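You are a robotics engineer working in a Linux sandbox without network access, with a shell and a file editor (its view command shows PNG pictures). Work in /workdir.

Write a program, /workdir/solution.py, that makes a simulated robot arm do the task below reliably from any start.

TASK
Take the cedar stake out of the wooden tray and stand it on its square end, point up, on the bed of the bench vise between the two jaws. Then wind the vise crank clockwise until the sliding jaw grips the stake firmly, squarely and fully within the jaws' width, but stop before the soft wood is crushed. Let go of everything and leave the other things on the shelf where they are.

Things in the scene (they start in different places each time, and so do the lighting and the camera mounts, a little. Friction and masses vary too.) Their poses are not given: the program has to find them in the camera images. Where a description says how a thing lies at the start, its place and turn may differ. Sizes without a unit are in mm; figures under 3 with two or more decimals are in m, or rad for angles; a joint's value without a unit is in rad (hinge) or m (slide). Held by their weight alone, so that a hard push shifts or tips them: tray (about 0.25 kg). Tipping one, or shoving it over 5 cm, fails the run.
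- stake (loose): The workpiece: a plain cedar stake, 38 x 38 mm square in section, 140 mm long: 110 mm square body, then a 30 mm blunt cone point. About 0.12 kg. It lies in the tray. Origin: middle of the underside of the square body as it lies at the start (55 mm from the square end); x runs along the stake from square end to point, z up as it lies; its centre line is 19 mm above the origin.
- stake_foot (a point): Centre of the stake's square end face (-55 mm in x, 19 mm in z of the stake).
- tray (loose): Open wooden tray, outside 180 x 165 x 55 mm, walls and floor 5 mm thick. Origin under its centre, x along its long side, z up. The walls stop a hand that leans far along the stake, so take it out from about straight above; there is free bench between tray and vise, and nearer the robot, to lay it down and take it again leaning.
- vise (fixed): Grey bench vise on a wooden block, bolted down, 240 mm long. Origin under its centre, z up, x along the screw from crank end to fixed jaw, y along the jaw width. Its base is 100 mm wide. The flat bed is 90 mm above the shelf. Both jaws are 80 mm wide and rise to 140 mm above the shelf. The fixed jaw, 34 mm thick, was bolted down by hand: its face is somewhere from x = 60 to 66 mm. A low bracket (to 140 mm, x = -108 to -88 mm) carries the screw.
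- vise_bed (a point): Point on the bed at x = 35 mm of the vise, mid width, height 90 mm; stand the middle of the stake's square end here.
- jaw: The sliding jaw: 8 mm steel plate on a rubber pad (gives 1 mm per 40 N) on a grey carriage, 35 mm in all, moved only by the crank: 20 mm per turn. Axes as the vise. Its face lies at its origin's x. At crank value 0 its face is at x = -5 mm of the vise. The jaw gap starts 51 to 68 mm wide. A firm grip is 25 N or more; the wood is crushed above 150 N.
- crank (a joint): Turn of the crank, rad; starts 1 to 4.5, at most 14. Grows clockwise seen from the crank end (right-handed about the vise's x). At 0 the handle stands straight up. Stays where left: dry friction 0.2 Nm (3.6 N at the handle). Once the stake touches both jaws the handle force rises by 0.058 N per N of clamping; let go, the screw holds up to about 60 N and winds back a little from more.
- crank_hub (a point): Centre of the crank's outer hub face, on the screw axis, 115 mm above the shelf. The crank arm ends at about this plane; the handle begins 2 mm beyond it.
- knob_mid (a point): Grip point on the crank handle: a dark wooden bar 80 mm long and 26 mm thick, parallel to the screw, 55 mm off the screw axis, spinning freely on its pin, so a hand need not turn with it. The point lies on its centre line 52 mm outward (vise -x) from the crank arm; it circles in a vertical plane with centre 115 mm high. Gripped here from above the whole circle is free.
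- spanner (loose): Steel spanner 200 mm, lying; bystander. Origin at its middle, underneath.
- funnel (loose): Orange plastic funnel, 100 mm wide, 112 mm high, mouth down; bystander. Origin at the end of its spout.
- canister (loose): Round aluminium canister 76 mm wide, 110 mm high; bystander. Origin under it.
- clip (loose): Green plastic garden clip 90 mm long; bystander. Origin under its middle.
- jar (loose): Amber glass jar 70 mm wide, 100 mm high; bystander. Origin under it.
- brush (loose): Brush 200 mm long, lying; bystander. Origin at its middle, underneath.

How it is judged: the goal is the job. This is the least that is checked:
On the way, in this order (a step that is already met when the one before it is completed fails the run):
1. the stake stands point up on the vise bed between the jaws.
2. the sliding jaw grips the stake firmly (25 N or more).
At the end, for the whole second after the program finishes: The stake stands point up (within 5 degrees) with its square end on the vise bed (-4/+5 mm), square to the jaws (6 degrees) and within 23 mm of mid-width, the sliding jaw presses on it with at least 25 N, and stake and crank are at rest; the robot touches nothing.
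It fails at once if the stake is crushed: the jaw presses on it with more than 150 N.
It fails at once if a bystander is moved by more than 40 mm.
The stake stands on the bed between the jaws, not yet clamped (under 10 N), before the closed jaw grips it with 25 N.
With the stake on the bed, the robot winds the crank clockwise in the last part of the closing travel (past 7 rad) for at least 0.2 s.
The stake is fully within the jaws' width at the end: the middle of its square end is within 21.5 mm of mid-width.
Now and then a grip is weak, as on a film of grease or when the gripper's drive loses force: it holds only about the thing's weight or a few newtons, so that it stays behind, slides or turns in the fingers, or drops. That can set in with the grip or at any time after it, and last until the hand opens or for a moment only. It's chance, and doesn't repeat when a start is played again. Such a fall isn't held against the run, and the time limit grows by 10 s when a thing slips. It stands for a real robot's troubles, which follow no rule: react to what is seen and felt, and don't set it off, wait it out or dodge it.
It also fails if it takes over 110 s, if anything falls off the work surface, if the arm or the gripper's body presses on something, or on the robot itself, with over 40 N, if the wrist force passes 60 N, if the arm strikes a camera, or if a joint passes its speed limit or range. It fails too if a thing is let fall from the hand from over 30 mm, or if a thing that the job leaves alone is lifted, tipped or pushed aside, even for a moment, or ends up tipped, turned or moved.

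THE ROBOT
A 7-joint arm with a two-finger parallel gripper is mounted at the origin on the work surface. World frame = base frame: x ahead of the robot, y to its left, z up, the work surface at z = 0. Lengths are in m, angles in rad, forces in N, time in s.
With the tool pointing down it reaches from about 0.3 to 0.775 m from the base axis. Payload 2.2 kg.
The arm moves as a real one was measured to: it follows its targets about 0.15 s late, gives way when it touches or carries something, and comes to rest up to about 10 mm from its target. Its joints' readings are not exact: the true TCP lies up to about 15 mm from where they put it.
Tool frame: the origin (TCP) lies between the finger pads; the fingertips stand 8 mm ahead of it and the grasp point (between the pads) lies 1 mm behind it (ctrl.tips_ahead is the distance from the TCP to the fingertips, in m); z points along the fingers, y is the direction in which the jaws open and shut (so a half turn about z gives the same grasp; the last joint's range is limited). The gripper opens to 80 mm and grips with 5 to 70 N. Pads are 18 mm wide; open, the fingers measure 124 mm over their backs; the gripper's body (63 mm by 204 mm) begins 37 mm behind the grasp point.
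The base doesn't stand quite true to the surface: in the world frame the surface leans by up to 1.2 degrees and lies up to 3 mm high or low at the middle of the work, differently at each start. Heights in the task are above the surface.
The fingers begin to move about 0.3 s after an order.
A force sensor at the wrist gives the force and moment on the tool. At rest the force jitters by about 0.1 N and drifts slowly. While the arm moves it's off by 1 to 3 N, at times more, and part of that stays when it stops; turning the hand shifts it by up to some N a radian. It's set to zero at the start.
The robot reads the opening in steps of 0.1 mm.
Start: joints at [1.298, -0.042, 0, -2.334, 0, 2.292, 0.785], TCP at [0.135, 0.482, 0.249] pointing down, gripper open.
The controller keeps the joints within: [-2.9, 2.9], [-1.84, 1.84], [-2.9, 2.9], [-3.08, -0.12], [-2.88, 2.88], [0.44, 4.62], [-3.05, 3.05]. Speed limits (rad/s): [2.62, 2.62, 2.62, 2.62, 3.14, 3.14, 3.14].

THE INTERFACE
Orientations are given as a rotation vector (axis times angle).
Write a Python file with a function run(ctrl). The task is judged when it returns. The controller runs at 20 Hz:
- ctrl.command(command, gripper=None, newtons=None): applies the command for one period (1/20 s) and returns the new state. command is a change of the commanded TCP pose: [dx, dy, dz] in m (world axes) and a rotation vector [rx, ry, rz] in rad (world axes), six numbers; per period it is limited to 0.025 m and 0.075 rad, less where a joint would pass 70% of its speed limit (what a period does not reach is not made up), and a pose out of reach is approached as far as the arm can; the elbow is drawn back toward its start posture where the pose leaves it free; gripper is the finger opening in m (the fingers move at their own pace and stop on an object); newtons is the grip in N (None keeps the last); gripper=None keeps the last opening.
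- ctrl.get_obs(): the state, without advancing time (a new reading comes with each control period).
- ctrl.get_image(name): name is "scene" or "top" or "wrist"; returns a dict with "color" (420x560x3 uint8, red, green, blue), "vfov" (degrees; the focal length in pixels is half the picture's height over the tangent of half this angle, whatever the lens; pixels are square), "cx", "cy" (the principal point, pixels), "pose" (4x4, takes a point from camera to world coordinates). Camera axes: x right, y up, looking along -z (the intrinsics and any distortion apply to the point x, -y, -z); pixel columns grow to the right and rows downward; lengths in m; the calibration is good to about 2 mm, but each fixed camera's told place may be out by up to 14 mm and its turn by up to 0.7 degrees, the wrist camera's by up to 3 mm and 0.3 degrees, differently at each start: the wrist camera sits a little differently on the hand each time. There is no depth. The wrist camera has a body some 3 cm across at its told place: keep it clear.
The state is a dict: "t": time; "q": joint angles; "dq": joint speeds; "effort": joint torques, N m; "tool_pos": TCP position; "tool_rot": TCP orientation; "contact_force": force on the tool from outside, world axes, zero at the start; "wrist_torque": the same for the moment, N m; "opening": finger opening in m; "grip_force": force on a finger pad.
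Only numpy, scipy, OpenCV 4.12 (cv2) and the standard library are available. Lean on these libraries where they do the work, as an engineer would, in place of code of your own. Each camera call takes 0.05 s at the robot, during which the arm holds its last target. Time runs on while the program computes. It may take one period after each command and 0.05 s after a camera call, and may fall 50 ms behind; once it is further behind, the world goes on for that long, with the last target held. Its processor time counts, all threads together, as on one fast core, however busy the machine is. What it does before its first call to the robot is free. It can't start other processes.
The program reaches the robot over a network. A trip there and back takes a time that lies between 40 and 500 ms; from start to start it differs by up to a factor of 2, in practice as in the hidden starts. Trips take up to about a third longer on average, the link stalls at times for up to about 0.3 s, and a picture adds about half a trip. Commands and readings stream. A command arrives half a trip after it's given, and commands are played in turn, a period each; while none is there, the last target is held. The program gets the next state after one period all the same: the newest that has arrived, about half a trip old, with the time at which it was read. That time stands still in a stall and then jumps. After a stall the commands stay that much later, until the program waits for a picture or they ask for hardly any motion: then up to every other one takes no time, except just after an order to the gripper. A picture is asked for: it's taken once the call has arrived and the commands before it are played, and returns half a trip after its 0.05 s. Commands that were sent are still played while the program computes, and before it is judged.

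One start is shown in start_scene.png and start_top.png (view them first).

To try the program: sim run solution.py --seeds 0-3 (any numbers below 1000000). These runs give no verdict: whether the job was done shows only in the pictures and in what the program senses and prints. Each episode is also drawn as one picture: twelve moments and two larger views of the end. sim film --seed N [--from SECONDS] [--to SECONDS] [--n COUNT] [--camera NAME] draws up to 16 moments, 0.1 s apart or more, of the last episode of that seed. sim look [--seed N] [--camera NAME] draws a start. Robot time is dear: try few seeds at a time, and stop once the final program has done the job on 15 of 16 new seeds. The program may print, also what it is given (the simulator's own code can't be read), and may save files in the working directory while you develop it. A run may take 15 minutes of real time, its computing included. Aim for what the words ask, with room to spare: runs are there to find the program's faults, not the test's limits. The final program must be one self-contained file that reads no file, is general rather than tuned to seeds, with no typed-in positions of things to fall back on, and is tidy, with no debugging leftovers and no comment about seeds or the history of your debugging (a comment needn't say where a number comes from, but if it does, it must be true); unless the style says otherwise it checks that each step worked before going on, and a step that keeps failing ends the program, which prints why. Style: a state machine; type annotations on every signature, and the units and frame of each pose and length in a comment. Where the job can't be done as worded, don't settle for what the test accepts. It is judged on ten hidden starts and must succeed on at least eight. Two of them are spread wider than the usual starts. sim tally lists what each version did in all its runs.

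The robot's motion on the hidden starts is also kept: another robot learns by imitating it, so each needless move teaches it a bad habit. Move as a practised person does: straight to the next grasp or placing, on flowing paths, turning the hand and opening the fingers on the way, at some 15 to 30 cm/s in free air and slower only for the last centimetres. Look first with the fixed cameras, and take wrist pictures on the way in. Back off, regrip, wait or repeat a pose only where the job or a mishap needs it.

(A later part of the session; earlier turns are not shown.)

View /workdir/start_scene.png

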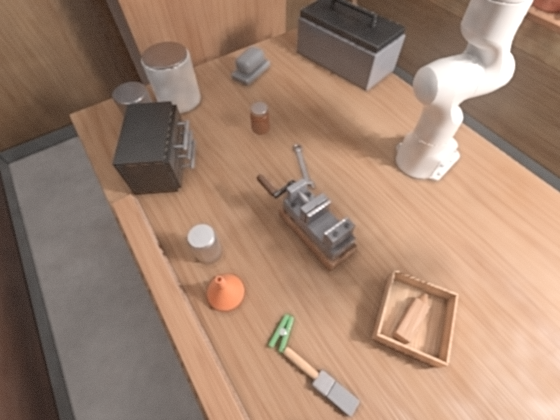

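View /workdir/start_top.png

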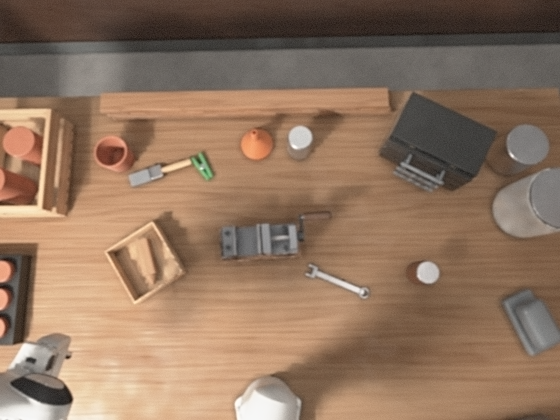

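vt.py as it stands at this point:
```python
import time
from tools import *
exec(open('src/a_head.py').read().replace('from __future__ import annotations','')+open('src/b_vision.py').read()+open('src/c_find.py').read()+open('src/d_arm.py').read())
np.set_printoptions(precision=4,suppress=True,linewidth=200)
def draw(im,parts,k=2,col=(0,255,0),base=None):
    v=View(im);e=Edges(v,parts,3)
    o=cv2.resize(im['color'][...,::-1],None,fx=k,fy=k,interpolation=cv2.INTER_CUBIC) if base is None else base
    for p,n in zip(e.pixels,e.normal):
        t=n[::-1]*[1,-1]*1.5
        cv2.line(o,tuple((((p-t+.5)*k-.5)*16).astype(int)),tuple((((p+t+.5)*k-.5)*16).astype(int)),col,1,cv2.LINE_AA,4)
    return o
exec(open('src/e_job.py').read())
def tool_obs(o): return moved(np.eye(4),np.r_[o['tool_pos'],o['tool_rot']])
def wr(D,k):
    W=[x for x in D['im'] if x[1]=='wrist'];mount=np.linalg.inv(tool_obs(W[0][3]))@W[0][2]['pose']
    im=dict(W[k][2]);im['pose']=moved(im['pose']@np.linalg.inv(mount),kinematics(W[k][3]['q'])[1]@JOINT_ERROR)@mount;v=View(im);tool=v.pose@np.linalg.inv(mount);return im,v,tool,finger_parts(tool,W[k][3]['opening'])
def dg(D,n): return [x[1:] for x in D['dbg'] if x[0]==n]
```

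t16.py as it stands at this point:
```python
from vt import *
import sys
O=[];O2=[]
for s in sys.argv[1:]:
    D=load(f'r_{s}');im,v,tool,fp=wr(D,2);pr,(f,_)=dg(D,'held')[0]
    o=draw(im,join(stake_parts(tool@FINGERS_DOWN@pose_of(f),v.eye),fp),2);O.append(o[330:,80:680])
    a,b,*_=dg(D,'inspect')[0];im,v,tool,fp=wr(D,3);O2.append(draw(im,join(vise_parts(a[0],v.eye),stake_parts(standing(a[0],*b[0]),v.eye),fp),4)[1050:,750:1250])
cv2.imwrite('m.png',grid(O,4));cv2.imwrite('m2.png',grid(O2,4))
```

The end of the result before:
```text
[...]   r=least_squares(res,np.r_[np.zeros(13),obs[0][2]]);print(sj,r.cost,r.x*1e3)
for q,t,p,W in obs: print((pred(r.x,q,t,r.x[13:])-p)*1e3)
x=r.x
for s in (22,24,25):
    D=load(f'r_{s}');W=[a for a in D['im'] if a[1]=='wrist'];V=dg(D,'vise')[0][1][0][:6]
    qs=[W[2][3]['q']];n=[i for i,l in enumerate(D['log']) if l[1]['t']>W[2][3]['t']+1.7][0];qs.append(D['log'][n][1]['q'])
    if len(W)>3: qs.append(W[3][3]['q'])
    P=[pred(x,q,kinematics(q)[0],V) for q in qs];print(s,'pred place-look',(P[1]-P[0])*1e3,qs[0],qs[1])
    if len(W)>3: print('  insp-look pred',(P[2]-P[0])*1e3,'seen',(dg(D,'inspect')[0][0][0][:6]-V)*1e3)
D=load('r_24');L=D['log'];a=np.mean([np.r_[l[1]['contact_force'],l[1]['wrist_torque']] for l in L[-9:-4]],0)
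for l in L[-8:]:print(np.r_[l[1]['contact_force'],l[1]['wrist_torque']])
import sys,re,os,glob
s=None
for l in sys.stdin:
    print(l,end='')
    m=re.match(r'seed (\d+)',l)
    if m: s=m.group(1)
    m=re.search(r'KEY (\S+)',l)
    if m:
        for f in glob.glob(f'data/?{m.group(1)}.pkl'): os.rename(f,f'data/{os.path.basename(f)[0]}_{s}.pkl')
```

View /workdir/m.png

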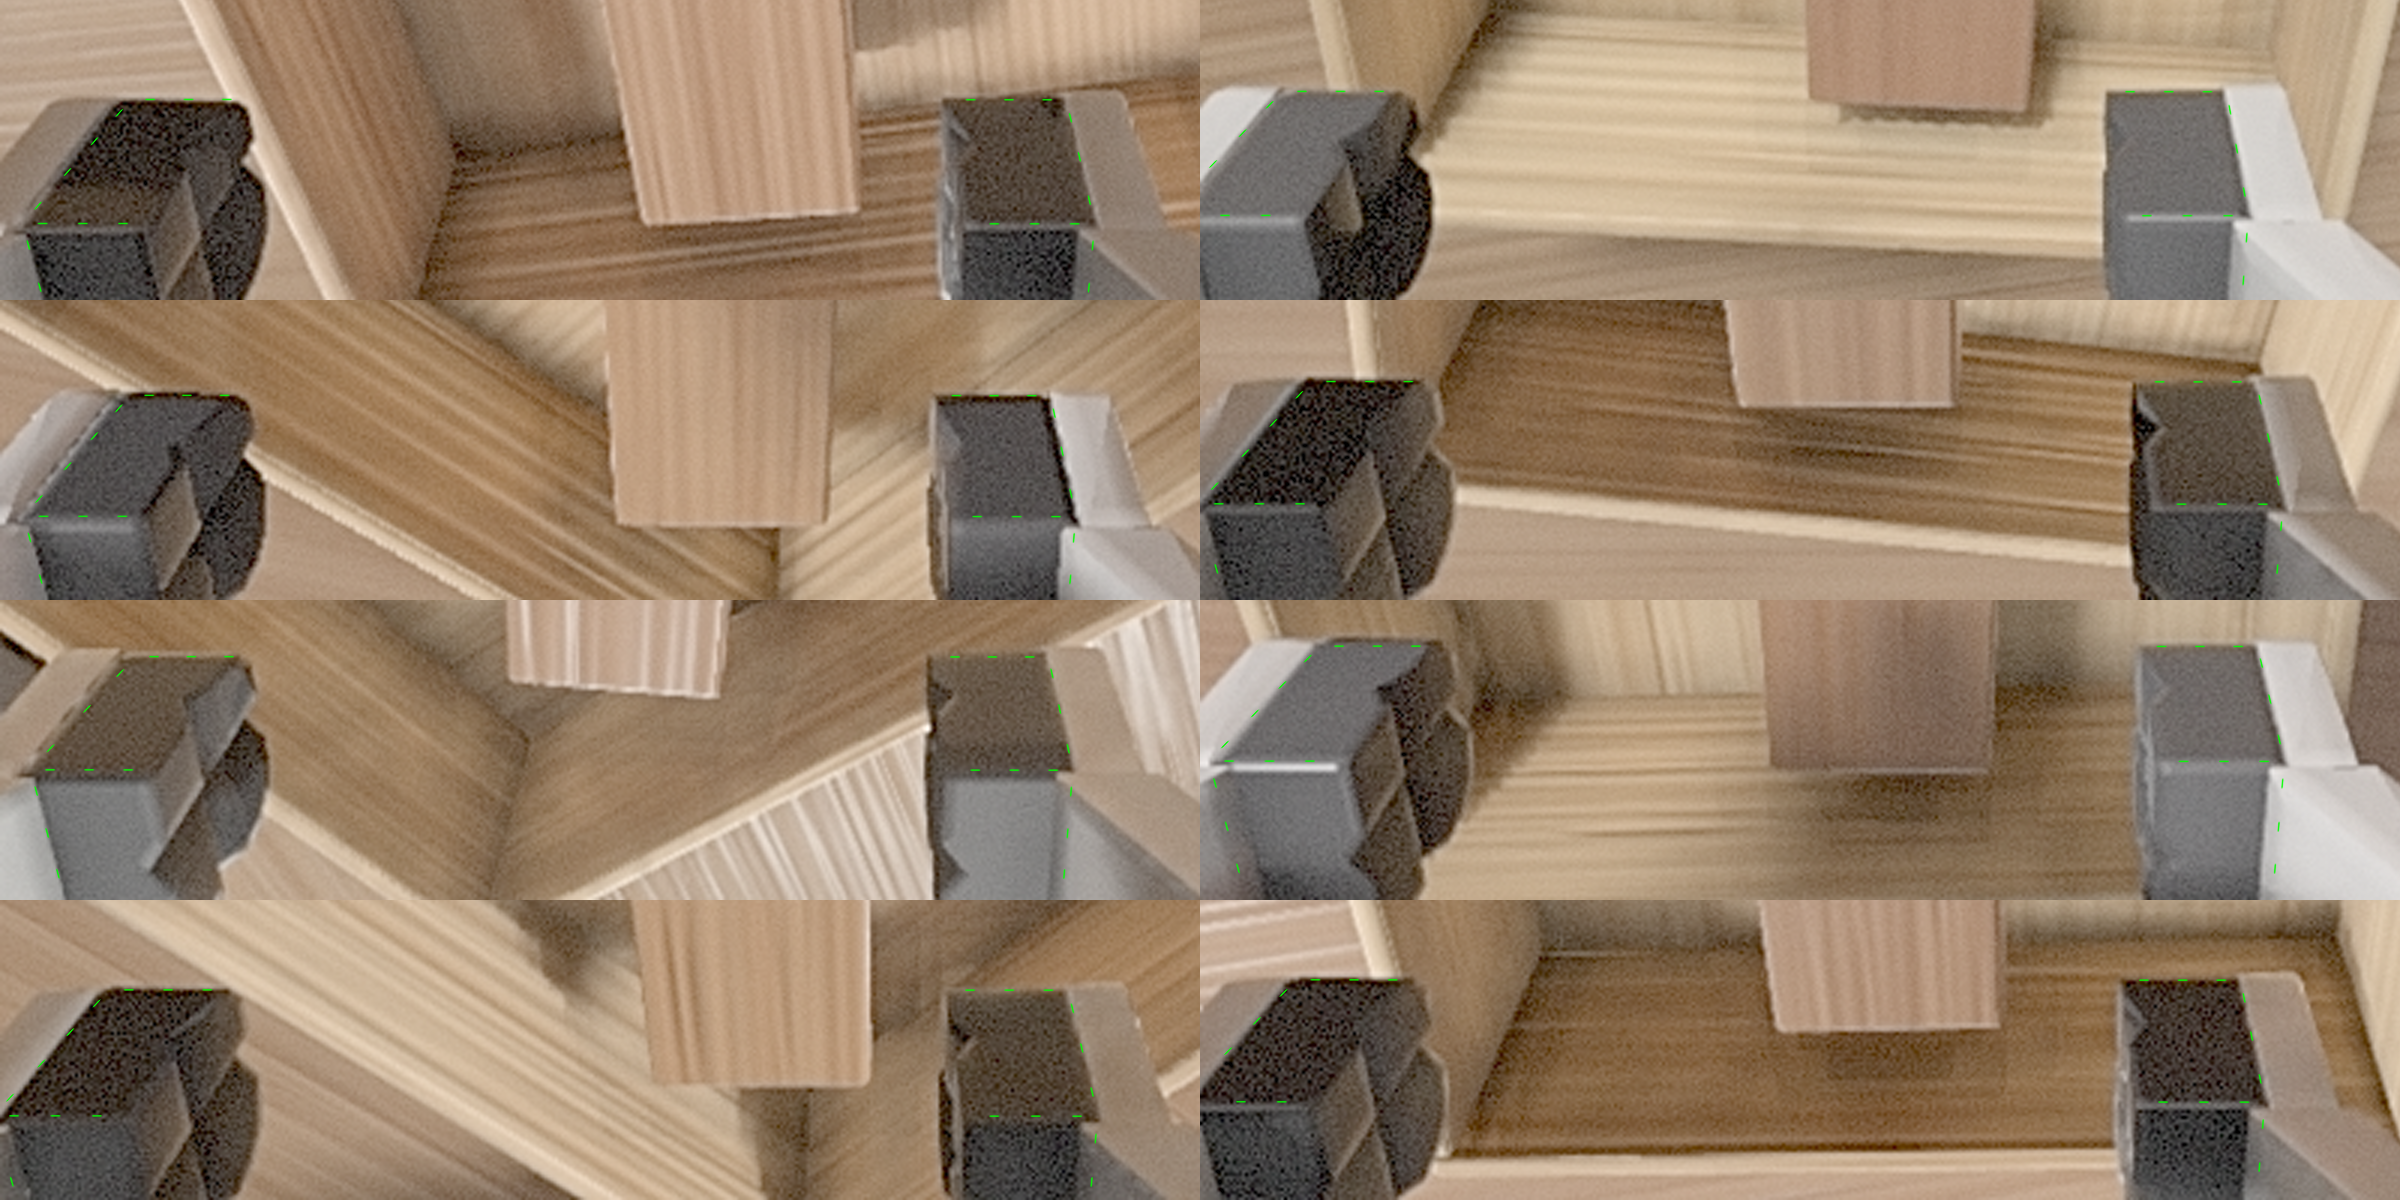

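```bash
cd /workdir && cat > t20.py <<'E'
from vt import *
def pads(op):
    b=box(-.008,.0079,op/2+.001,op/2+.0097,-.0092,.008);b[[5,7],0]=.0051;b[[3,7],1]+=.001
    b+=[.00025,0,.001]
    E=np.array([(i,j) in ((4,6),(5,7),(6,7),(2,6)) for i,j in EDGE_ENDS])
    return np.array([b,b*[1,-1,1]]),np.array([E,E])
truth=dict(zip(range(8),[-8,2,0,-6,-7,-7.5,0,-5]))
for h in (.0187,.019):
  G['h']=h
  for cal in (0,1,2):
    out=[];Hs=[]
    for s in range(8):
        D=load(f'r_{s}');im,v,tool,fp=wr(D,1);W=[x for x in D['im'] if x[1]=='wrist']
        c,u=pads(W[1][3]['opening'])
        d=fit(v,lambda p,e:(apply(tool,c+p),u),np.zeros(3),[.0015]*3).p
        d=d*[[0,0,0],[0,1,0],[1,1,1]][cal]
        im,v,tool,fp=wr(D,2)
        im['pose']=im['pose'].copy();im['pose'][:3,3]-=tool[:3,:3]@d;v=View(im)
        pr,(f0,_)=dg(D,'held')[0]
        sg=[0.003, 0.002, 0.004, 0.005, 0.008, 0.005] if cal==0 else [.004,.0005,.004,.002,.008,.002]
        f=fit(v,lambda p,e:join(stake_parts(tool@FINGERS_DOWN@pose_of(p),e),fp),pr,sg)
        V=dg(D,'vise')[0][1][0].copy();V0=V.copy();V[:3]-=tool[:3,:3]@d
        spot=dg(D,'placed')[0][0]
        hand=standing(V0,spot)@np.linalg.inv(pose_of(f0))
        e=apply(np.linalg.inv(pose_of(V))@hand@pose_of(f.p),[STAKE_FOOT,0,0])[0]-spot
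        out.append(truth[s]-e*1e3);Hs.append(np.r_[(f.p-pr)[:3]*1e3,np.degrees(f.p-pr)[3:],f.score])
    print(h,cal,np.round(out,1),np.mean(out),np.std(out))
    if h==.019:print(np.round(Hs,2))
E
python3 t20.py; python3 t16.py 0 1 2 3 4 5 6 7
```

View /workdir/m.png

View /workdir/m2.png

```text
0.0187 0 [-8.   2.  -0.  -6.  -7.  -7.5  0.  -5. ] -3.9374999999999982 3.711784442825316
0.0187 1 [-8.3  2.   0.1 -6.3 -3.3 -7.8 -0.1 -5.2] -3.610048149915565 3.6328771180706916
0.0187 2 [-8.5  2.2 -1.  -5.8 -3.5 -5.7  0.6 -5. ] -3.3348881286236587 3.408234823679639
0.019 0 [-7.6  2.9  0.9 -5.2 -5.8 -5.8  1.3 -4.8] -3.02969975045432 3.7598531182147434
[[ 0.2  -2.25  0.55  0.02 -0.11  0.02  0.25]
 [-0.76  1.47  0.5   0.21 -0.02  0.02  0.21]
 [-0.03 -1.26  0.95  0.09 -0.18  0.21  0.3 ]
 [ 1.08 -1.28  1.8   0.08 -0.06 -0.07  0.38]
 [ 2.29 -3.12  3.04 -0.   -0.14  0.05  0.21]
 [ 1.68 -1.96  5.13  0.15 -0.21  0.41  0.38]
 [ 0.32 -2.13  0.92 -0.02  0.05  0.06  0.25]
 [ 0.63  0.75  1.27  0.14  0.03  0.1   0.16]]
0.019 1 [-7.6  2.6  0.7 -5.4 -2.7 -5.3  1.4 -4. ] -2.5448752104184824 3.4664115172018866
[[ 0.24 -0.43  0.79 -0.01 -0.01  0.01  0.24]
 [-0.75  0.01  0.41  0.01  0.02 -0.02  0.21]
 [-0.06 -0.44  1.   -0.   -0.13  0.03  0.29]
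 [ 0.92 -0.47  1.86 -0.03  0.1  -0.02  0.37]
 [-1.41 -0.19 -0.88  0.01  0.03  0.01  0.21]
 [ 1.46 -0.81  4.83 -0.01 -0.27  0.07  0.39]
 [ 0.3  -0.82  0.85 -0.03  0.03  0.02  0.23]
 [-0.01  0.22  0.29  0.04 -0.12  0.02  0.17]]
0.019 2 [-7.9  3.6 -0.1 -4.9 -3.1 -5.3  1.9 -3.8] -2.454584173449263 3.6785327246344197
[[ 1.77 -0.36 -0.05 -0.01 -0.05  0.    0.24]
 [ 0.28 -0.02 -1.68  0.01  0.02 -0.01  0.2 ]
 [ 2.37 -0.49  1.87  0.01 -0.19  0.05  0.32]
 [ 0.49 -0.49  0.96 -0.02  0.09 -0.01  0.37]
 [-1.53 -0.19  2.05  0.    0.05  0.01  0.21]
 [-1.13 -0.85  6.5  -0.03 -0.13  0.07  0.38]
 [-0.42 -0.82 -1.44 -0.03  0.05  0.02  0.23]
 [-0.48  0.21 -0.43  0.03 -0.08  0.02  0.17]]
```

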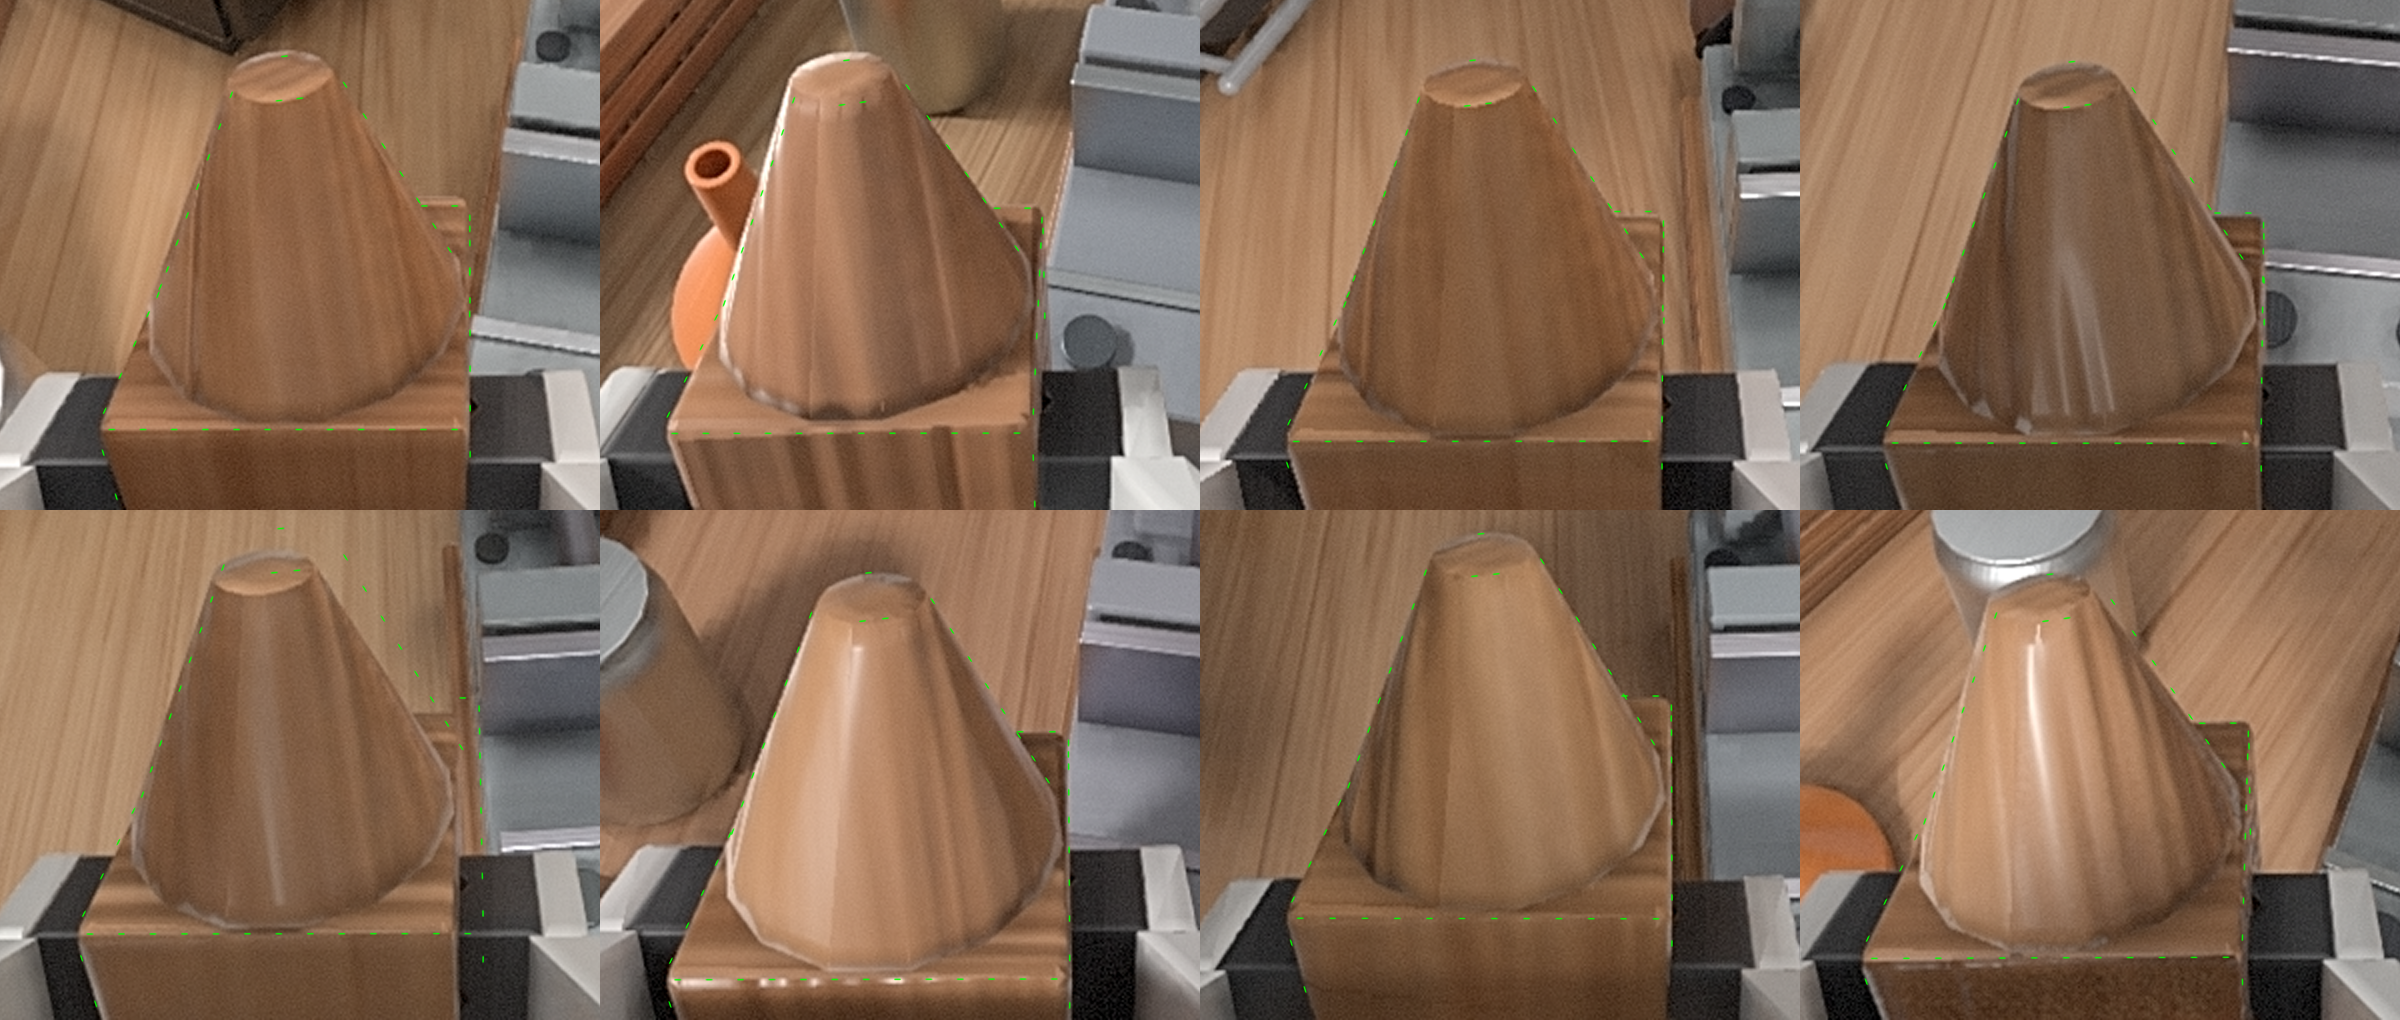

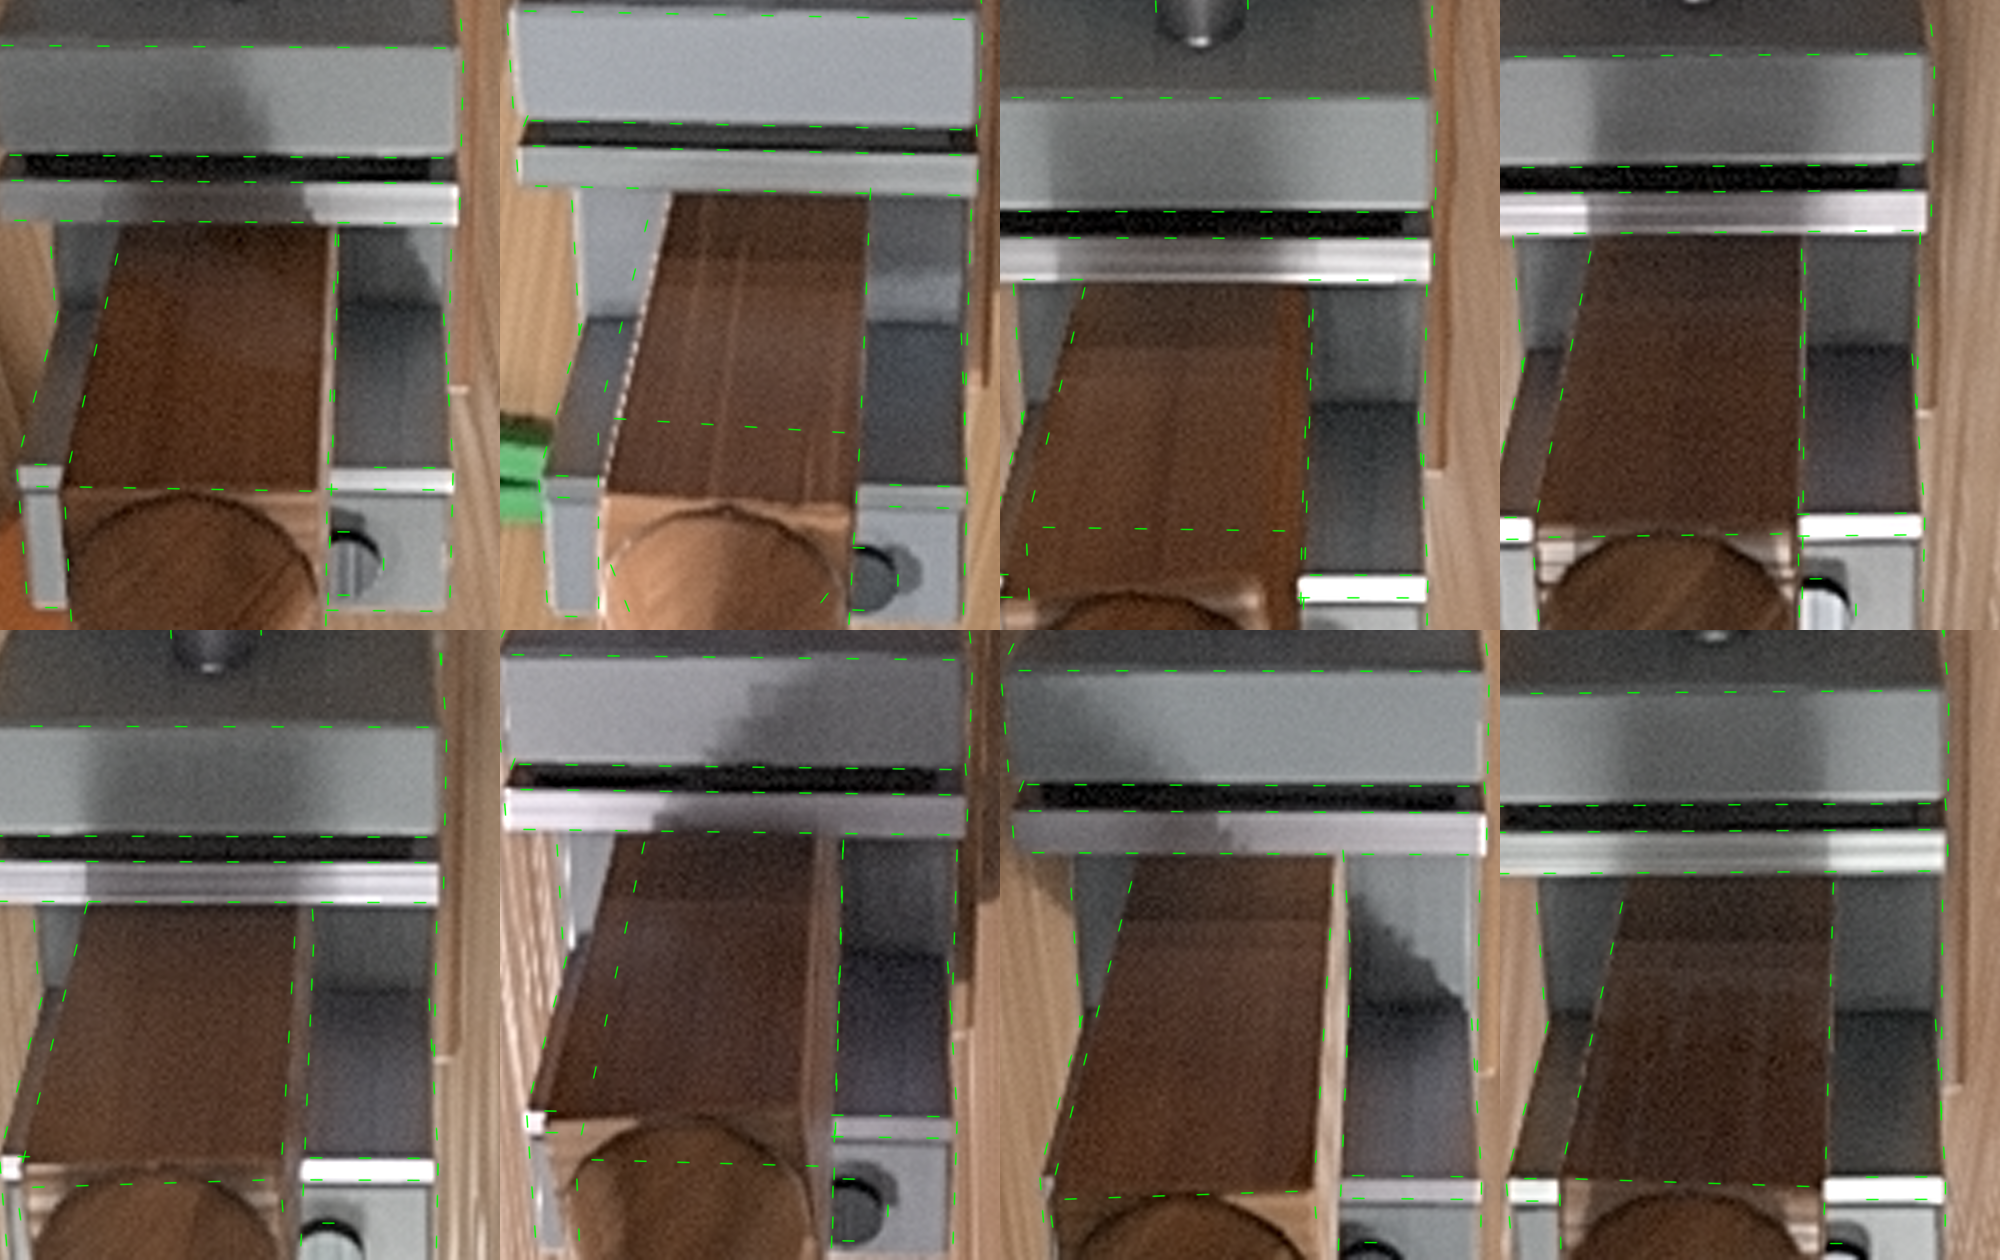

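```bash
cd /workdir && cat > t21.py <<'E'
from vt import *
truth=dict(zip(range(8),[-8,2,0,-6,-7,-7.5,0,-5]))
for s in range(8):
    D=load(f'r_{s}');V=dg(D,'vise')[0][1][0];P=dg(D,'placed')[0];R=pose_of(V)[:3,:3]
    f0=dg(D,'held')[0][1][0];spot=P[0];hand=standing(V,spot)@np.linalg.inv(pose_of(f0));foot=apply(FINGERS_DOWN@pose_of(f0),[STAKE_FOOT,0,0])
    W=[x for x in D['im'] if x[1]=='wrist'];L=D['log'][W[2][0]:W[3][0]]
    X=[]
    for l in L:
        o=l[1]
        if o['opening']>.04:break
        T=moved(tool_obs(o),kinematics(o['q'])[1]@JOINT_ERROR);X.append(apply(np.linalg.inv(pose_of(V)),apply(T,foot))-[spot,0,BED_Z])
    X=np.array(X)*1e3
    I=dg(D,'inspect')[0][0][0]
    print(s,truth[s],'at jaw top',X[np.argmax(X[:,2]<52)].round(1),'end',X[-1].round(1),'spot',round(spot*1e3,1),'gap',round((JAW_AT_ZERO+LEAD*V[6])*1e3,1),round(V[7]*1e3,1),'V',V[:6].round(3),'insp-look',((I[:3]-V[:3])@R*1e3).round(1),np.degrees(I-V)[3:6].round(1), W[2][3]['q'].round(1))
E
python3 t21.py
```

```text
0 -8 at jaw top [-4.   1.1 50.1] end [3.6 0.2 0. ] spot 33.8 gap 7.7 59.8 V [ 0.575 -0.202  0.004  1.376 -0.004 -0.009] insp-look [0.6 1.2 1.3] [-0.2 -0.5  0.3] [ 0.6  0.6 -0.7 -1.7 -0.7  2.   2.8]
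1 2 at jaw top [-0.9  2.9 51. ] end [-1.4 -0.7 -0.4] spot 35.0 gap 1.9 64.3 V [ 0.614 -0.009  0.002  1.749  0.     0.017] insp-look [-0.5  0.6  0. ] [-0.1 -0.3 -0.1] [ 0.9  0.5 -0.6 -1.8 -0.9  2.   2.9]
2 0 at jaw top [ 1.2  0.  48.3] end [-3.3 -1.4  1.7] spot 35.0 gap 3.1 63.8 V [ 0.423 -0.212 -0.004  1.405 -0.002 -0.015] insp-look [3.1 3.6 0.2] [-0.2 -0.7  1. ] [ 0.9  0.4 -0.9 -2.1 -0.8  1.9  3. ]
3 -6 at jaw top [ 0.4 -3.5 50.2] end [-3.3 -0.1  1.4] spot 35.0 gap 3.0 63.4 V [ 0.482 -0.11  -0.001  1.603  0.004 -0.027] insp-look [ 0.4  2.9 -1.6] [-0.2 -0.5  0.3] [ 1.   0.1 -0.7 -2.2 -0.9  2.   3. ]
4 -7 at jaw top [-2.7 -0.8 51.2] end [-4.   0.2  6.4] spot 35.6 gap 8.4 62.8 V [ 0.445 -0.136  0.005  1.553  0.011  0.001] insp-look [ 3.4  3.1 -3. ] [-0.1 -0.8  0.5] [ 1.2  0.4 -1.  -2.1 -0.7  1.9  3. ]
5 -7.5 at jaw top [-1.1  0.  51.9] end [-2.2 -0.8  5. ] spot 33.5 gap 0.6 61.5 V [ 0.558 -0.076  0.001  1.528 -0.004 -0.005] insp-look [ 2.1  1.8 -1.7] [-0.2 -0.4  0.2] [ 0.9  0.5 -0.6 -1.8 -0.8  1.9  2.9]
6 0 at jaw top [-1.9  1.1 50.7] end [-3.1 -0.9 -4.4] spot 35.0 gap -1.8 64.2 V [ 0.421 -0.044  0.012  1.511 -0.015  0.01 ] insp-look [-5.1  4.6 -4.8] [ 0.4 -0.1  0.5] [ 1.4  0.4 -1.  -2.1 -0.6  1.8  3. ]
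7 -5 at jaw top [-0.  -0.7 51.2] end [-4.  -2.2  2.2] spot 34.4 gap -1.1 62.4 V [ 0.531 -0.103  0.002  1.705 -0.008 -0.018] insp-look [ 2.2  2.6 -1.4] [ 0.3 -0.5  0.6] [ 1.1  0.2 -0.8 -2.2 -1.2  2.2  3. ]
```

```bash
cd /workdir && cat > t22.py <<'E'
from vt import *
import sys
O=[]
for s in sys.argv[1:]:
    D=load(f'r_{s}');im,v,tool,fp=wr(D,2);f=dg(D,'held')[0][1][0];V=dg(D,'vise')[0][1][0]
    im['color']=(255*(im['color']/255)**.7).astype('u1')
    O.append(draw(im,join(vise_parts(V,v.eye),blank(stake_parts(tool@FINGERS_DOWN@pose_of(f),v.eye)),fp),3)[100:1260,500:1300]);print(v.focal)
cv2.imwrite('m.png',grid(O,3))
E
python3 t22.py 5 6 1
```

View /workdir/m.png

```text
442.6376870910223
442.6376870910223
442.6376870910223
```

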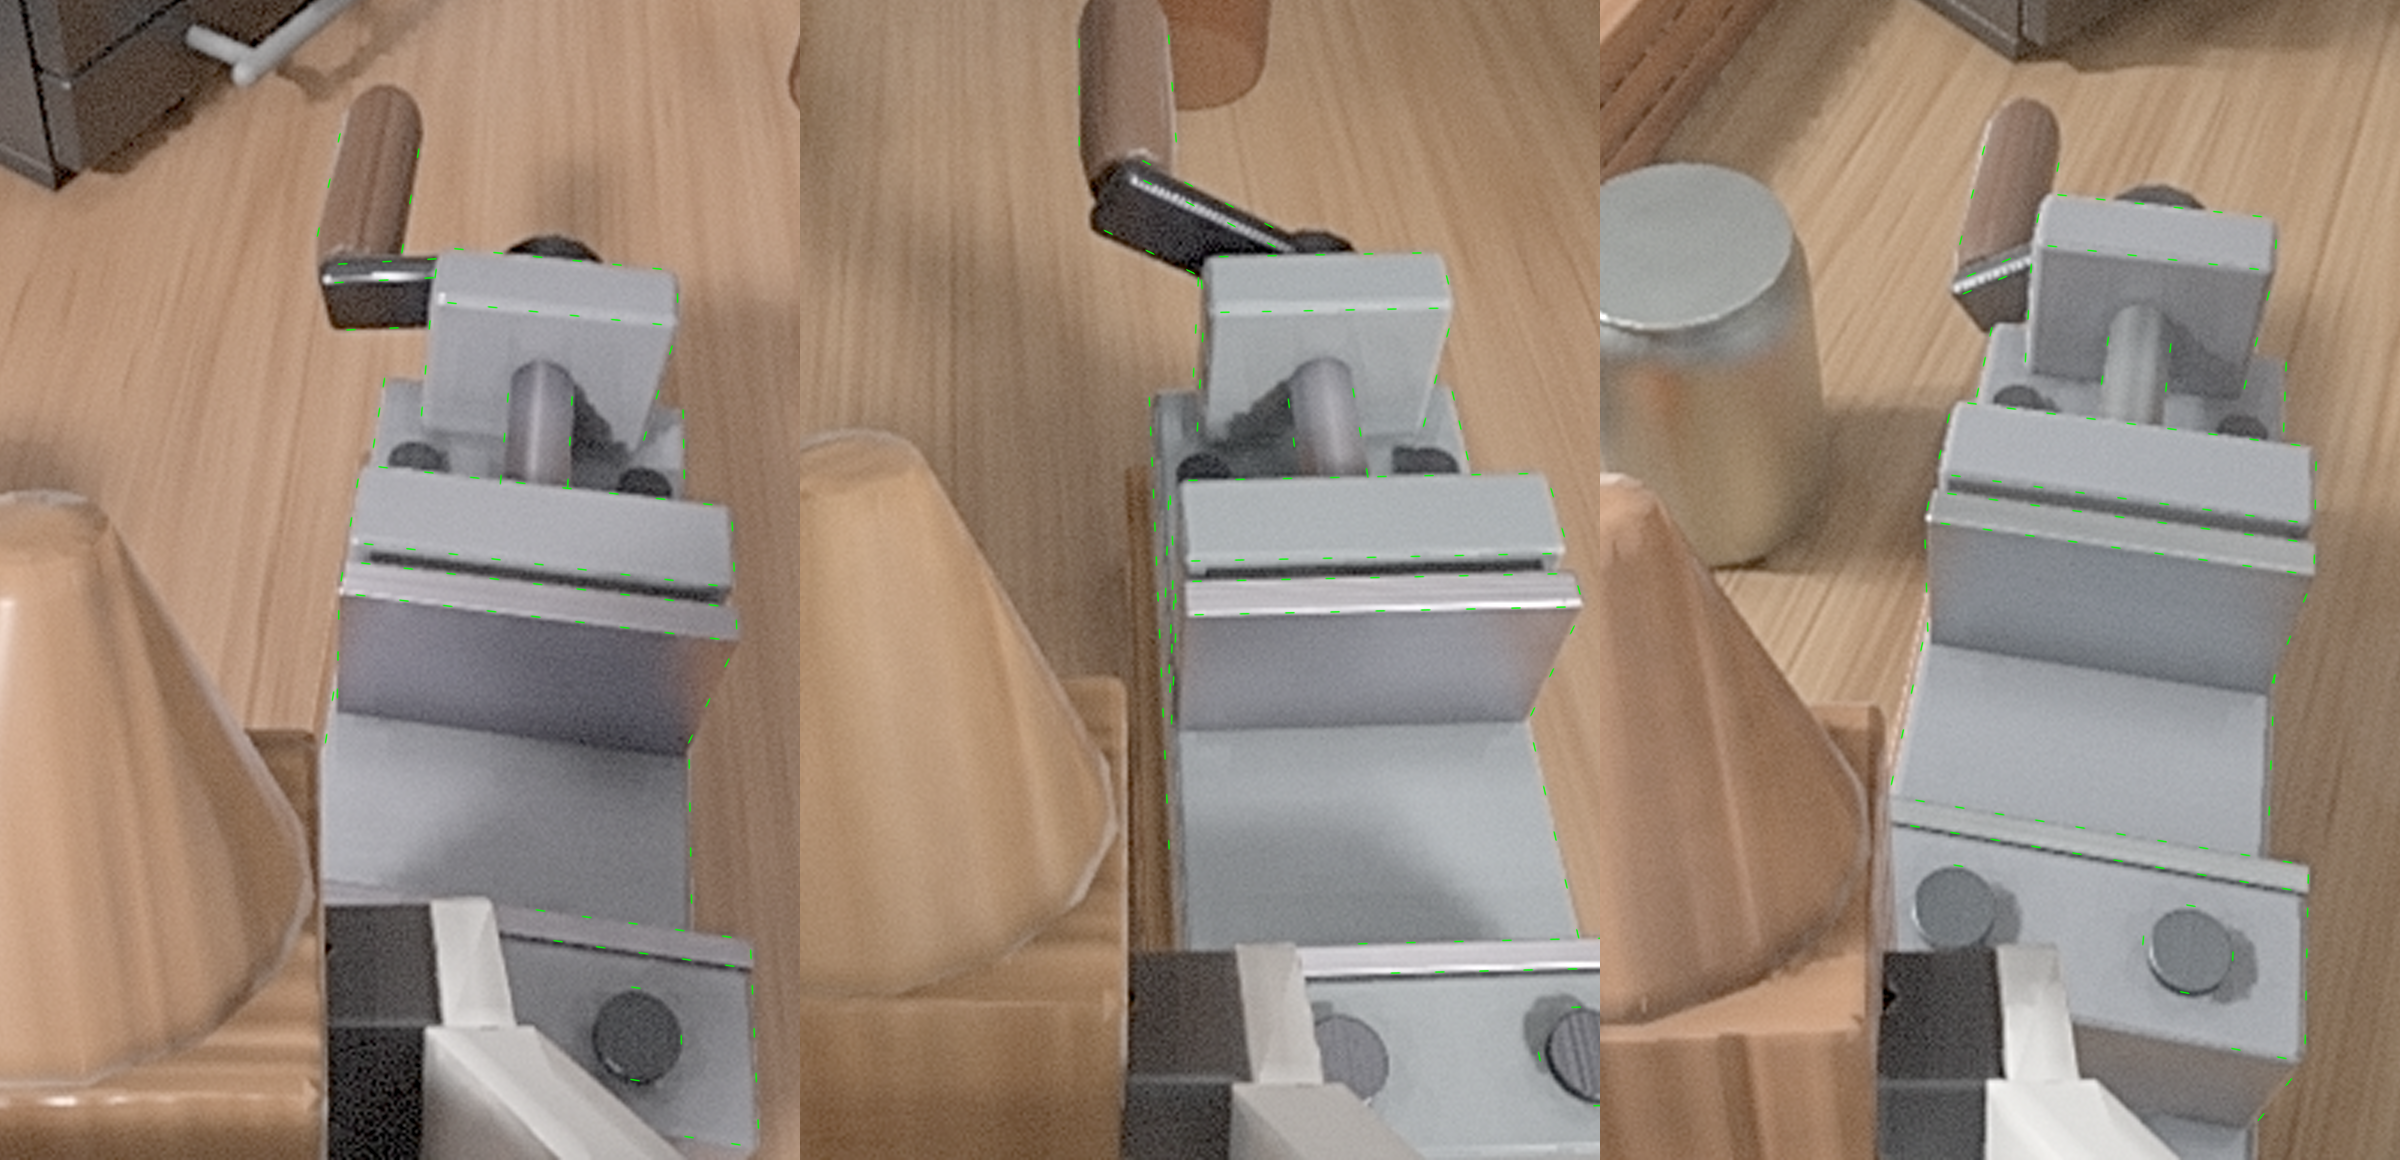

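```bash
cd /workdir && cat > t23.py <<'E'
from vt import *
for s in (6,2,4,3,0,1):
    D=load(f'r_{s}');V=dg(D,'vise')[0][1][0];vise=pose_of(V);W=[x for x in D['im'] if x[1]=='wrist'];L=D['log'][W[2][0]:W[3][0]]
    l=[l for l in L if l[1]['opening']>.041][0];q=l[1]['q'];rest=W[0][3]['q'];hand=l[3]
    print(s,V[:4].round(2),'q place',q.round(1),'actual over',W[3][3]['q'].round(1))
    hd=hand[3]
    for z,out,roll,mid in ((.32,0,0,0),(.29,0,0,0),(.29,.05,0,0),(.29,.05,15,0),(.29,.03,25,0),(.29,.08,20,0),(.32,.08,20,0)):
        over=np.r_[apply(vise,[-.095,-out,z]),hd,0,np.radians(roll)]
        r=rehearse([hand,raised(hand,.07),over],[.28,.28],q,rest)
        k=hand_of(vise@knob_tool(V[6],np.zeros(2)),hd)
        r2=rehearse([over,raised(k,.045),k],[.28,.09],r.end_q,rest)
        print('  ',z,out,roll,round(r.effort,1),round(r2.effort,1),r.end_q.round(1),r2.end_q.round(1), (tool_of(over)[:3,2]).round(2))
E
python3 t23.py
```

```text
6 [ 0.42 -0.04  0.01  1.51] q place [ 1.6  0.9 -1.2 -2.4 -0.5  2.   3. ] actual over [ 2.   0.4 -2.4 -2.4  0.3  2.1  1.8]
   0.32 0 0 2.4 1.3 [ 2.2  0.4 -2.6 -2.4  0.2  2.1  1.9] [ 1.8 -0.3 -2.3 -2.3 -0.3  2.5  2.2] [ 0.  0. -1.]
   0.29 0 0 2.3 1.2 [ 2.2  0.3 -2.6 -2.5  0.2  2.2  1.9] [ 1.8 -0.3 -2.3 -2.3 -0.3  2.5  2.2] [ 0.  0. -1.]
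   0.29 0.05 0 2.1 1.1 [ 2.   0.2 -2.4 -2.3  0.2  2.2  2. ] [ 1.7 -0.3 -2.2 -2.3 -0.4  2.5  2.2] [ 0.  0. -1.]
   0.29 0.05 15 2.4 1.2 [ 2.3  0.3 -2.6 -2.5  0.3  2.5  1.9] [ 1.9 -0.3 -2.4 -2.3 -0.3  2.5  2.1] [ 0.26 -0.02 -0.97]
   0.29 0.03 25 2.9 1.2 [ 2.6  0.4 -2.9 -2.7  0.4  2.7  1.7] [ 2.1 -0.2 -2.5 -2.3 -0.2  2.5  2.1] [ 0.42 -0.03 -0.91]
   0.29 0.08 20 2.4 1.2 [ 2.3  0.2 -2.6 -2.5  0.4  2.6  1.8] [ 1.9 -0.3 -2.3 -2.3 -0.3  2.5  2.2] [ 0.34 -0.02 -0.94]
   0.32 0.08 20 2.4 1.2 [ 2.3  0.3 -2.6 -2.4  0.4  2.5  1.9] [ 1.9 -0.3 -2.3 -2.3 -0.3  2.5  2.2] [ 0.34 -0.02 -0.94]
2 [ 0.42 -0.21 -0.    1.4 ] q place [ 1.3  1.1 -1.3 -2.4 -0.5  2.3  3. ] actual over [ 1.4  0.2 -2.1 -2.2  0.2  2.1  1.7]
   0.32 0 0 2.0 1.7 [ 1.7  0.2 -2.4 -2.2  0.1  2.1  1.8] [ 1.7 -0.7 -2.4 -2.1 -0.7  2.5  2.2] [ 0.  0. -1.]
   0.29 0 0 2.0 1.5 [ 1.6  0.1 -2.3 -2.3  0.1  2.2  1.8] [ 1.7 -0.7 -2.4 -2.1 -0.7  2.5  2.3] [ 0.  0. -1.]
   0.29 0.05 0 2.1 1.4 [ 1.4 -0.1 -2.  -2.1 -0.1  2.2  2. ] [ 1.6 -0.7 -2.3 -2.1 -0.8  2.5  2.3] [ 0.  0. -1.]
   0.29 0.05 15 2.2 1.5 [ 1.7  0.1 -2.3 -2.3  0.3  2.5  1.7] [ 1.7 -0.7 -2.5 -2.1 -0.7  2.5  2.2] [ 0.26 -0.04 -0.97]
   0.29 0.03 25 2.9 1.6 [ 2.1  0.1 -2.7 -2.5  0.6  2.7  1.4] [ 1.9 -0.6 -2.6 -2.1 -0.5  2.6  2.1] [ 0.42 -0.07 -0.91]
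   0.29 0.08 20 2.3 1.5 [ 1.6 -0.  -2.2 -2.3  0.3  2.6  1.7] [ 1.7 -0.7 -2.4 -2.1 -0.7  2.5  2.2] [ 0.34 -0.06 -0.94]
   0.32 0.08 20 2.2 1.6 [ 1.7  0.1 -2.3 -2.2  0.3  2.5  1.7] [ 1.7 -0.7 -2.5 -2.1 -0.7  2.5  2.2] [ 0.34 -0.06 -0.94]
4 [ 0.44 -0.14  0.01  1.55] q place [ 1.5  1.1 -1.3 -2.4 -0.5  2.3  3. ] actual over [ 1.7  0.2 -2.2 -2.2  0.2  2.1  1.7]
   0.32 0 0 2.1 1.5 [ 1.9  0.2 -2.4 -2.2  0.2  2.1  1.8] [ 1.6 -0.4 -2.4 -2.4 -0.6  2.6  2.1] [ 0.  0. -1.]
   0.29 0 0 2.0 1.4 [ 1.9  0.2 -2.4 -2.3  0.1  2.2  1.8] [ 1.6 -0.4 -2.4 -2.4 -0.6  2.6  2.1] [ 0.  0. -1.]
   0.29 0.05 0 2.0 1.5 [ 1.6 -0.  -2.1 -2.1 -0.   2.2  2. ] [ 1.5 -0.5 -2.3 -2.4 -0.7  2.6  2.2] [ 0.  0. -1.]
   0.29 0.05 15 2.2 1.5 [ 1.9  0.1 -2.4 -2.3  0.3  2.5  1.7] [ 1.7 -0.4 -2.4 -2.4 -0.6  2.6  2.1] [ 0.26 -0.   -0.97]
   0.29 0.03 25 2.8 1.5 [ 2.3  0.2 -2.8 -2.5  0.5  2.7  1.5] [ 1.8 -0.4 -2.5 -2.4 -0.5  2.6  2. ] [ 0.42 -0.01 -0.91]
   0.29 0.08 20 2.3 1.6 [ 1.9  0.  -2.3 -2.3  0.3  2.6  1.7] [ 1.6 -0.4 -2.3 -2.4 -0.6  2.6  2.2] [ 0.34 -0.01 -0.94]
   0.32 0.08 20 2.2 1.7 [ 2.   0.1 -2.4 -2.3  0.3  2.5  1.7] [ 1.6 -0.4 -2.4 -2.4 -0.6  2.6  2.1] [ 0.34 -0.01 -0.94]
3 [ 0.48 -0.11 -0.    1.6 ] q place [ 1.5  1.1 -1.2 -2.4 -0.5  2.3  3. ] actual over [ 1.6  0.1 -2.1 -2.2  0.2  2.1  1.8]
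   0.32 0 0 2.0 1.6 [ 1.8  0.1 -2.3 -2.2  0.1  2.1  1.8] [ 1.9 -0.7 -2.4 -2.  -0.8  2.5  2.3] [ 0.  0. -1.]
   0.29 0 0 2.0 1.5 [ 1.8  0.1 -2.2 -2.2  0.1  2.2  1.9] [ 1.9 -0.7 -2.4 -2.  -0.8  2.5  2.3] [ 0.  0. -1.]
   0.29 0.05 0 2.3 1.3 [ 1.5 -0.3 -1.8 -2.1 -0.4  2.1  2.2] [ 1.8 -0.8 -2.3 -2.  -0.9  2.4  2.4] [ 0.  0. -1.]
   0.29 0.05 15 2.2 1.5 [ 1.8  0.  -2.2 -2.3  0.2  2.5  1.8] [ 1.9 -0.7 -2.4 -2.  -0.7  2.5  2.3] [ 0.26  0.01 -0.97]
   0.29 0.03 25 2.8 1.6 [ 2.2  0.1 -2.6 -2.4  0.5  2.7  1.5] [ 2.1 -0.6 -2.6 -2.  -0.6  2.5  2.2] [ 0.42  0.01 -0.91]
   0.29 0.08 20 2.2 1.4 [ 1.6 -0.1 -2.  -2.2  0.1  2.6  1.9] [ 1.9 -0.7 -2.4 -2.  -0.8  2.5  2.3] [ 0.34  0.01 -0.94]
   0.32 0.08 20 2.2 1.6 [ 1.8  0.  -2.2 -2.2  0.2  2.5  1.8] [ 1.9 -0.7 -2.4 -2.  -0.7  2.5  2.3] [ 0.34  0.01 -0.94]
0 [ 0.57 -0.2   0.    1.38] q place [ 0.9  1.  -1.  -1.8 -0.7  2.   3. ] actual over [ 0.1  0.3 -0.7 -1.8  0.2  2.   1.9]
   0.32 0 0 2.0 1.4 [ 0.2  0.3 -0.8 -1.8  0.2  2.   1.9] [-0.2  0.6 -0.4 -1.9  0.4  2.5  1.6] [ 0.  0. -1.]
   0.29 0 0 2.0 1.3 [ 0.1  0.3 -0.7 -1.8  0.2  2.1  1.9] [-0.2  0.6 -0.4 -1.9  0.4  2.5  1.6] [ 0.  0. -1.]
   0.29 0.05 0 2.0 1.4 [-0.   0.5 -0.6 -1.6  0.3  2.   1.9] [-0.3  0.6 -0.4 -1.9  0.4  2.5  1.7] [ 0.  0. -1.]
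   0.29 0.05 15 2.1 1.3 [ 0.   0.3 -0.5 -1.8  0.3  2.4  1.8] [-0.3  0.6 -0.4 -1.9  0.4  2.5  1.7] [ 0.25 -0.05 -0.97]
   0.29 0.03 25 2.6 1.3 [ 0.   0.2 -0.5 -2.   0.5  2.6  1.7] [-0.3  0.6 -0.4 -1.9  0.4  2.5  1.7] [ 0.41 -0.08 -0.91]
   0.29 0.08 20 2.2 1.4 [-0.1  0.4 -0.4 -1.8  0.4  2.4  1.8] [-0.3  0.6 -0.3 -1.9  0.3  2.5  1.7] [ 0.34 -0.07 -0.94]
   0.32 0.08 20 2.2 1.5 [-0.   0.4 -0.5 -1.8  0.4  2.4  1.8] [-0.3  0.6 -0.4 -1.9  0.3  2.5  1.7] [ 0.34 -0.07 -0.94]
1 [ 0.61 -0.01  0.    1.75] q place [ 1.2  1.  -0.9 -1.8 -0.8  2.   3. ] actual over [ 0.4  0.3 -0.6 -1.7  0.2  2.   1.9]
   0.32 0 0 2.0 1.4 [ 0.4  0.4 -0.7 -1.7  0.2  2.   1.9] [ 0.   0.9 -0.4 -1.5  0.4  2.2  1.7] [ 0.  0. -1.]
   0.29 0 0 2.0 1.3 [ 0.4  0.4 -0.6 -1.7  0.2  2.   1.9] [ 0.   0.9 -0.4 -1.5  0.3  2.3  1.8] [ 0.  0. -1.]
   0.29 0.05 0 2.0 1.2 [ 0.3  0.5 -0.5 -1.5  0.3  2.   1.9] [-0.   0.8 -0.3 -1.5  0.3  2.3  1.8] [ 0.  0. -1.]
   0.29 0.05 15 2.1 1.3 [ 0.3  0.4 -0.4 -1.8  0.3  2.3  1.8] [-0.   0.8 -0.3 -1.5  0.3  2.3  1.8] [ 0.25  0.05 -0.97]
   0.29 0.03 25 2.6 1.4 [ 0.2  0.3 -0.4 -2.   0.5  2.6  1.7] [-0.   0.8 -0.3 -1.5  0.3  2.3  1.8] [ 0.42  0.08 -0.91]
   0.29 0.08 20 2.2 1.3 [ 0.2  0.4 -0.3 -1.7  0.4  2.4  1.8] [-0.   0.8 -0.3 -1.5  0.2  2.3  1.8] [ 0.34  0.06 -0.94]
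   0.32 0.08 20 2.2 1.4 [ 0.2  0.4 -0.4 -1.7  0.4  2.4  1.8] [-0.   0.8 -0.3 -1.5  0.3  2.3  1.8] [ 0.34  0.06 -0.94]
```

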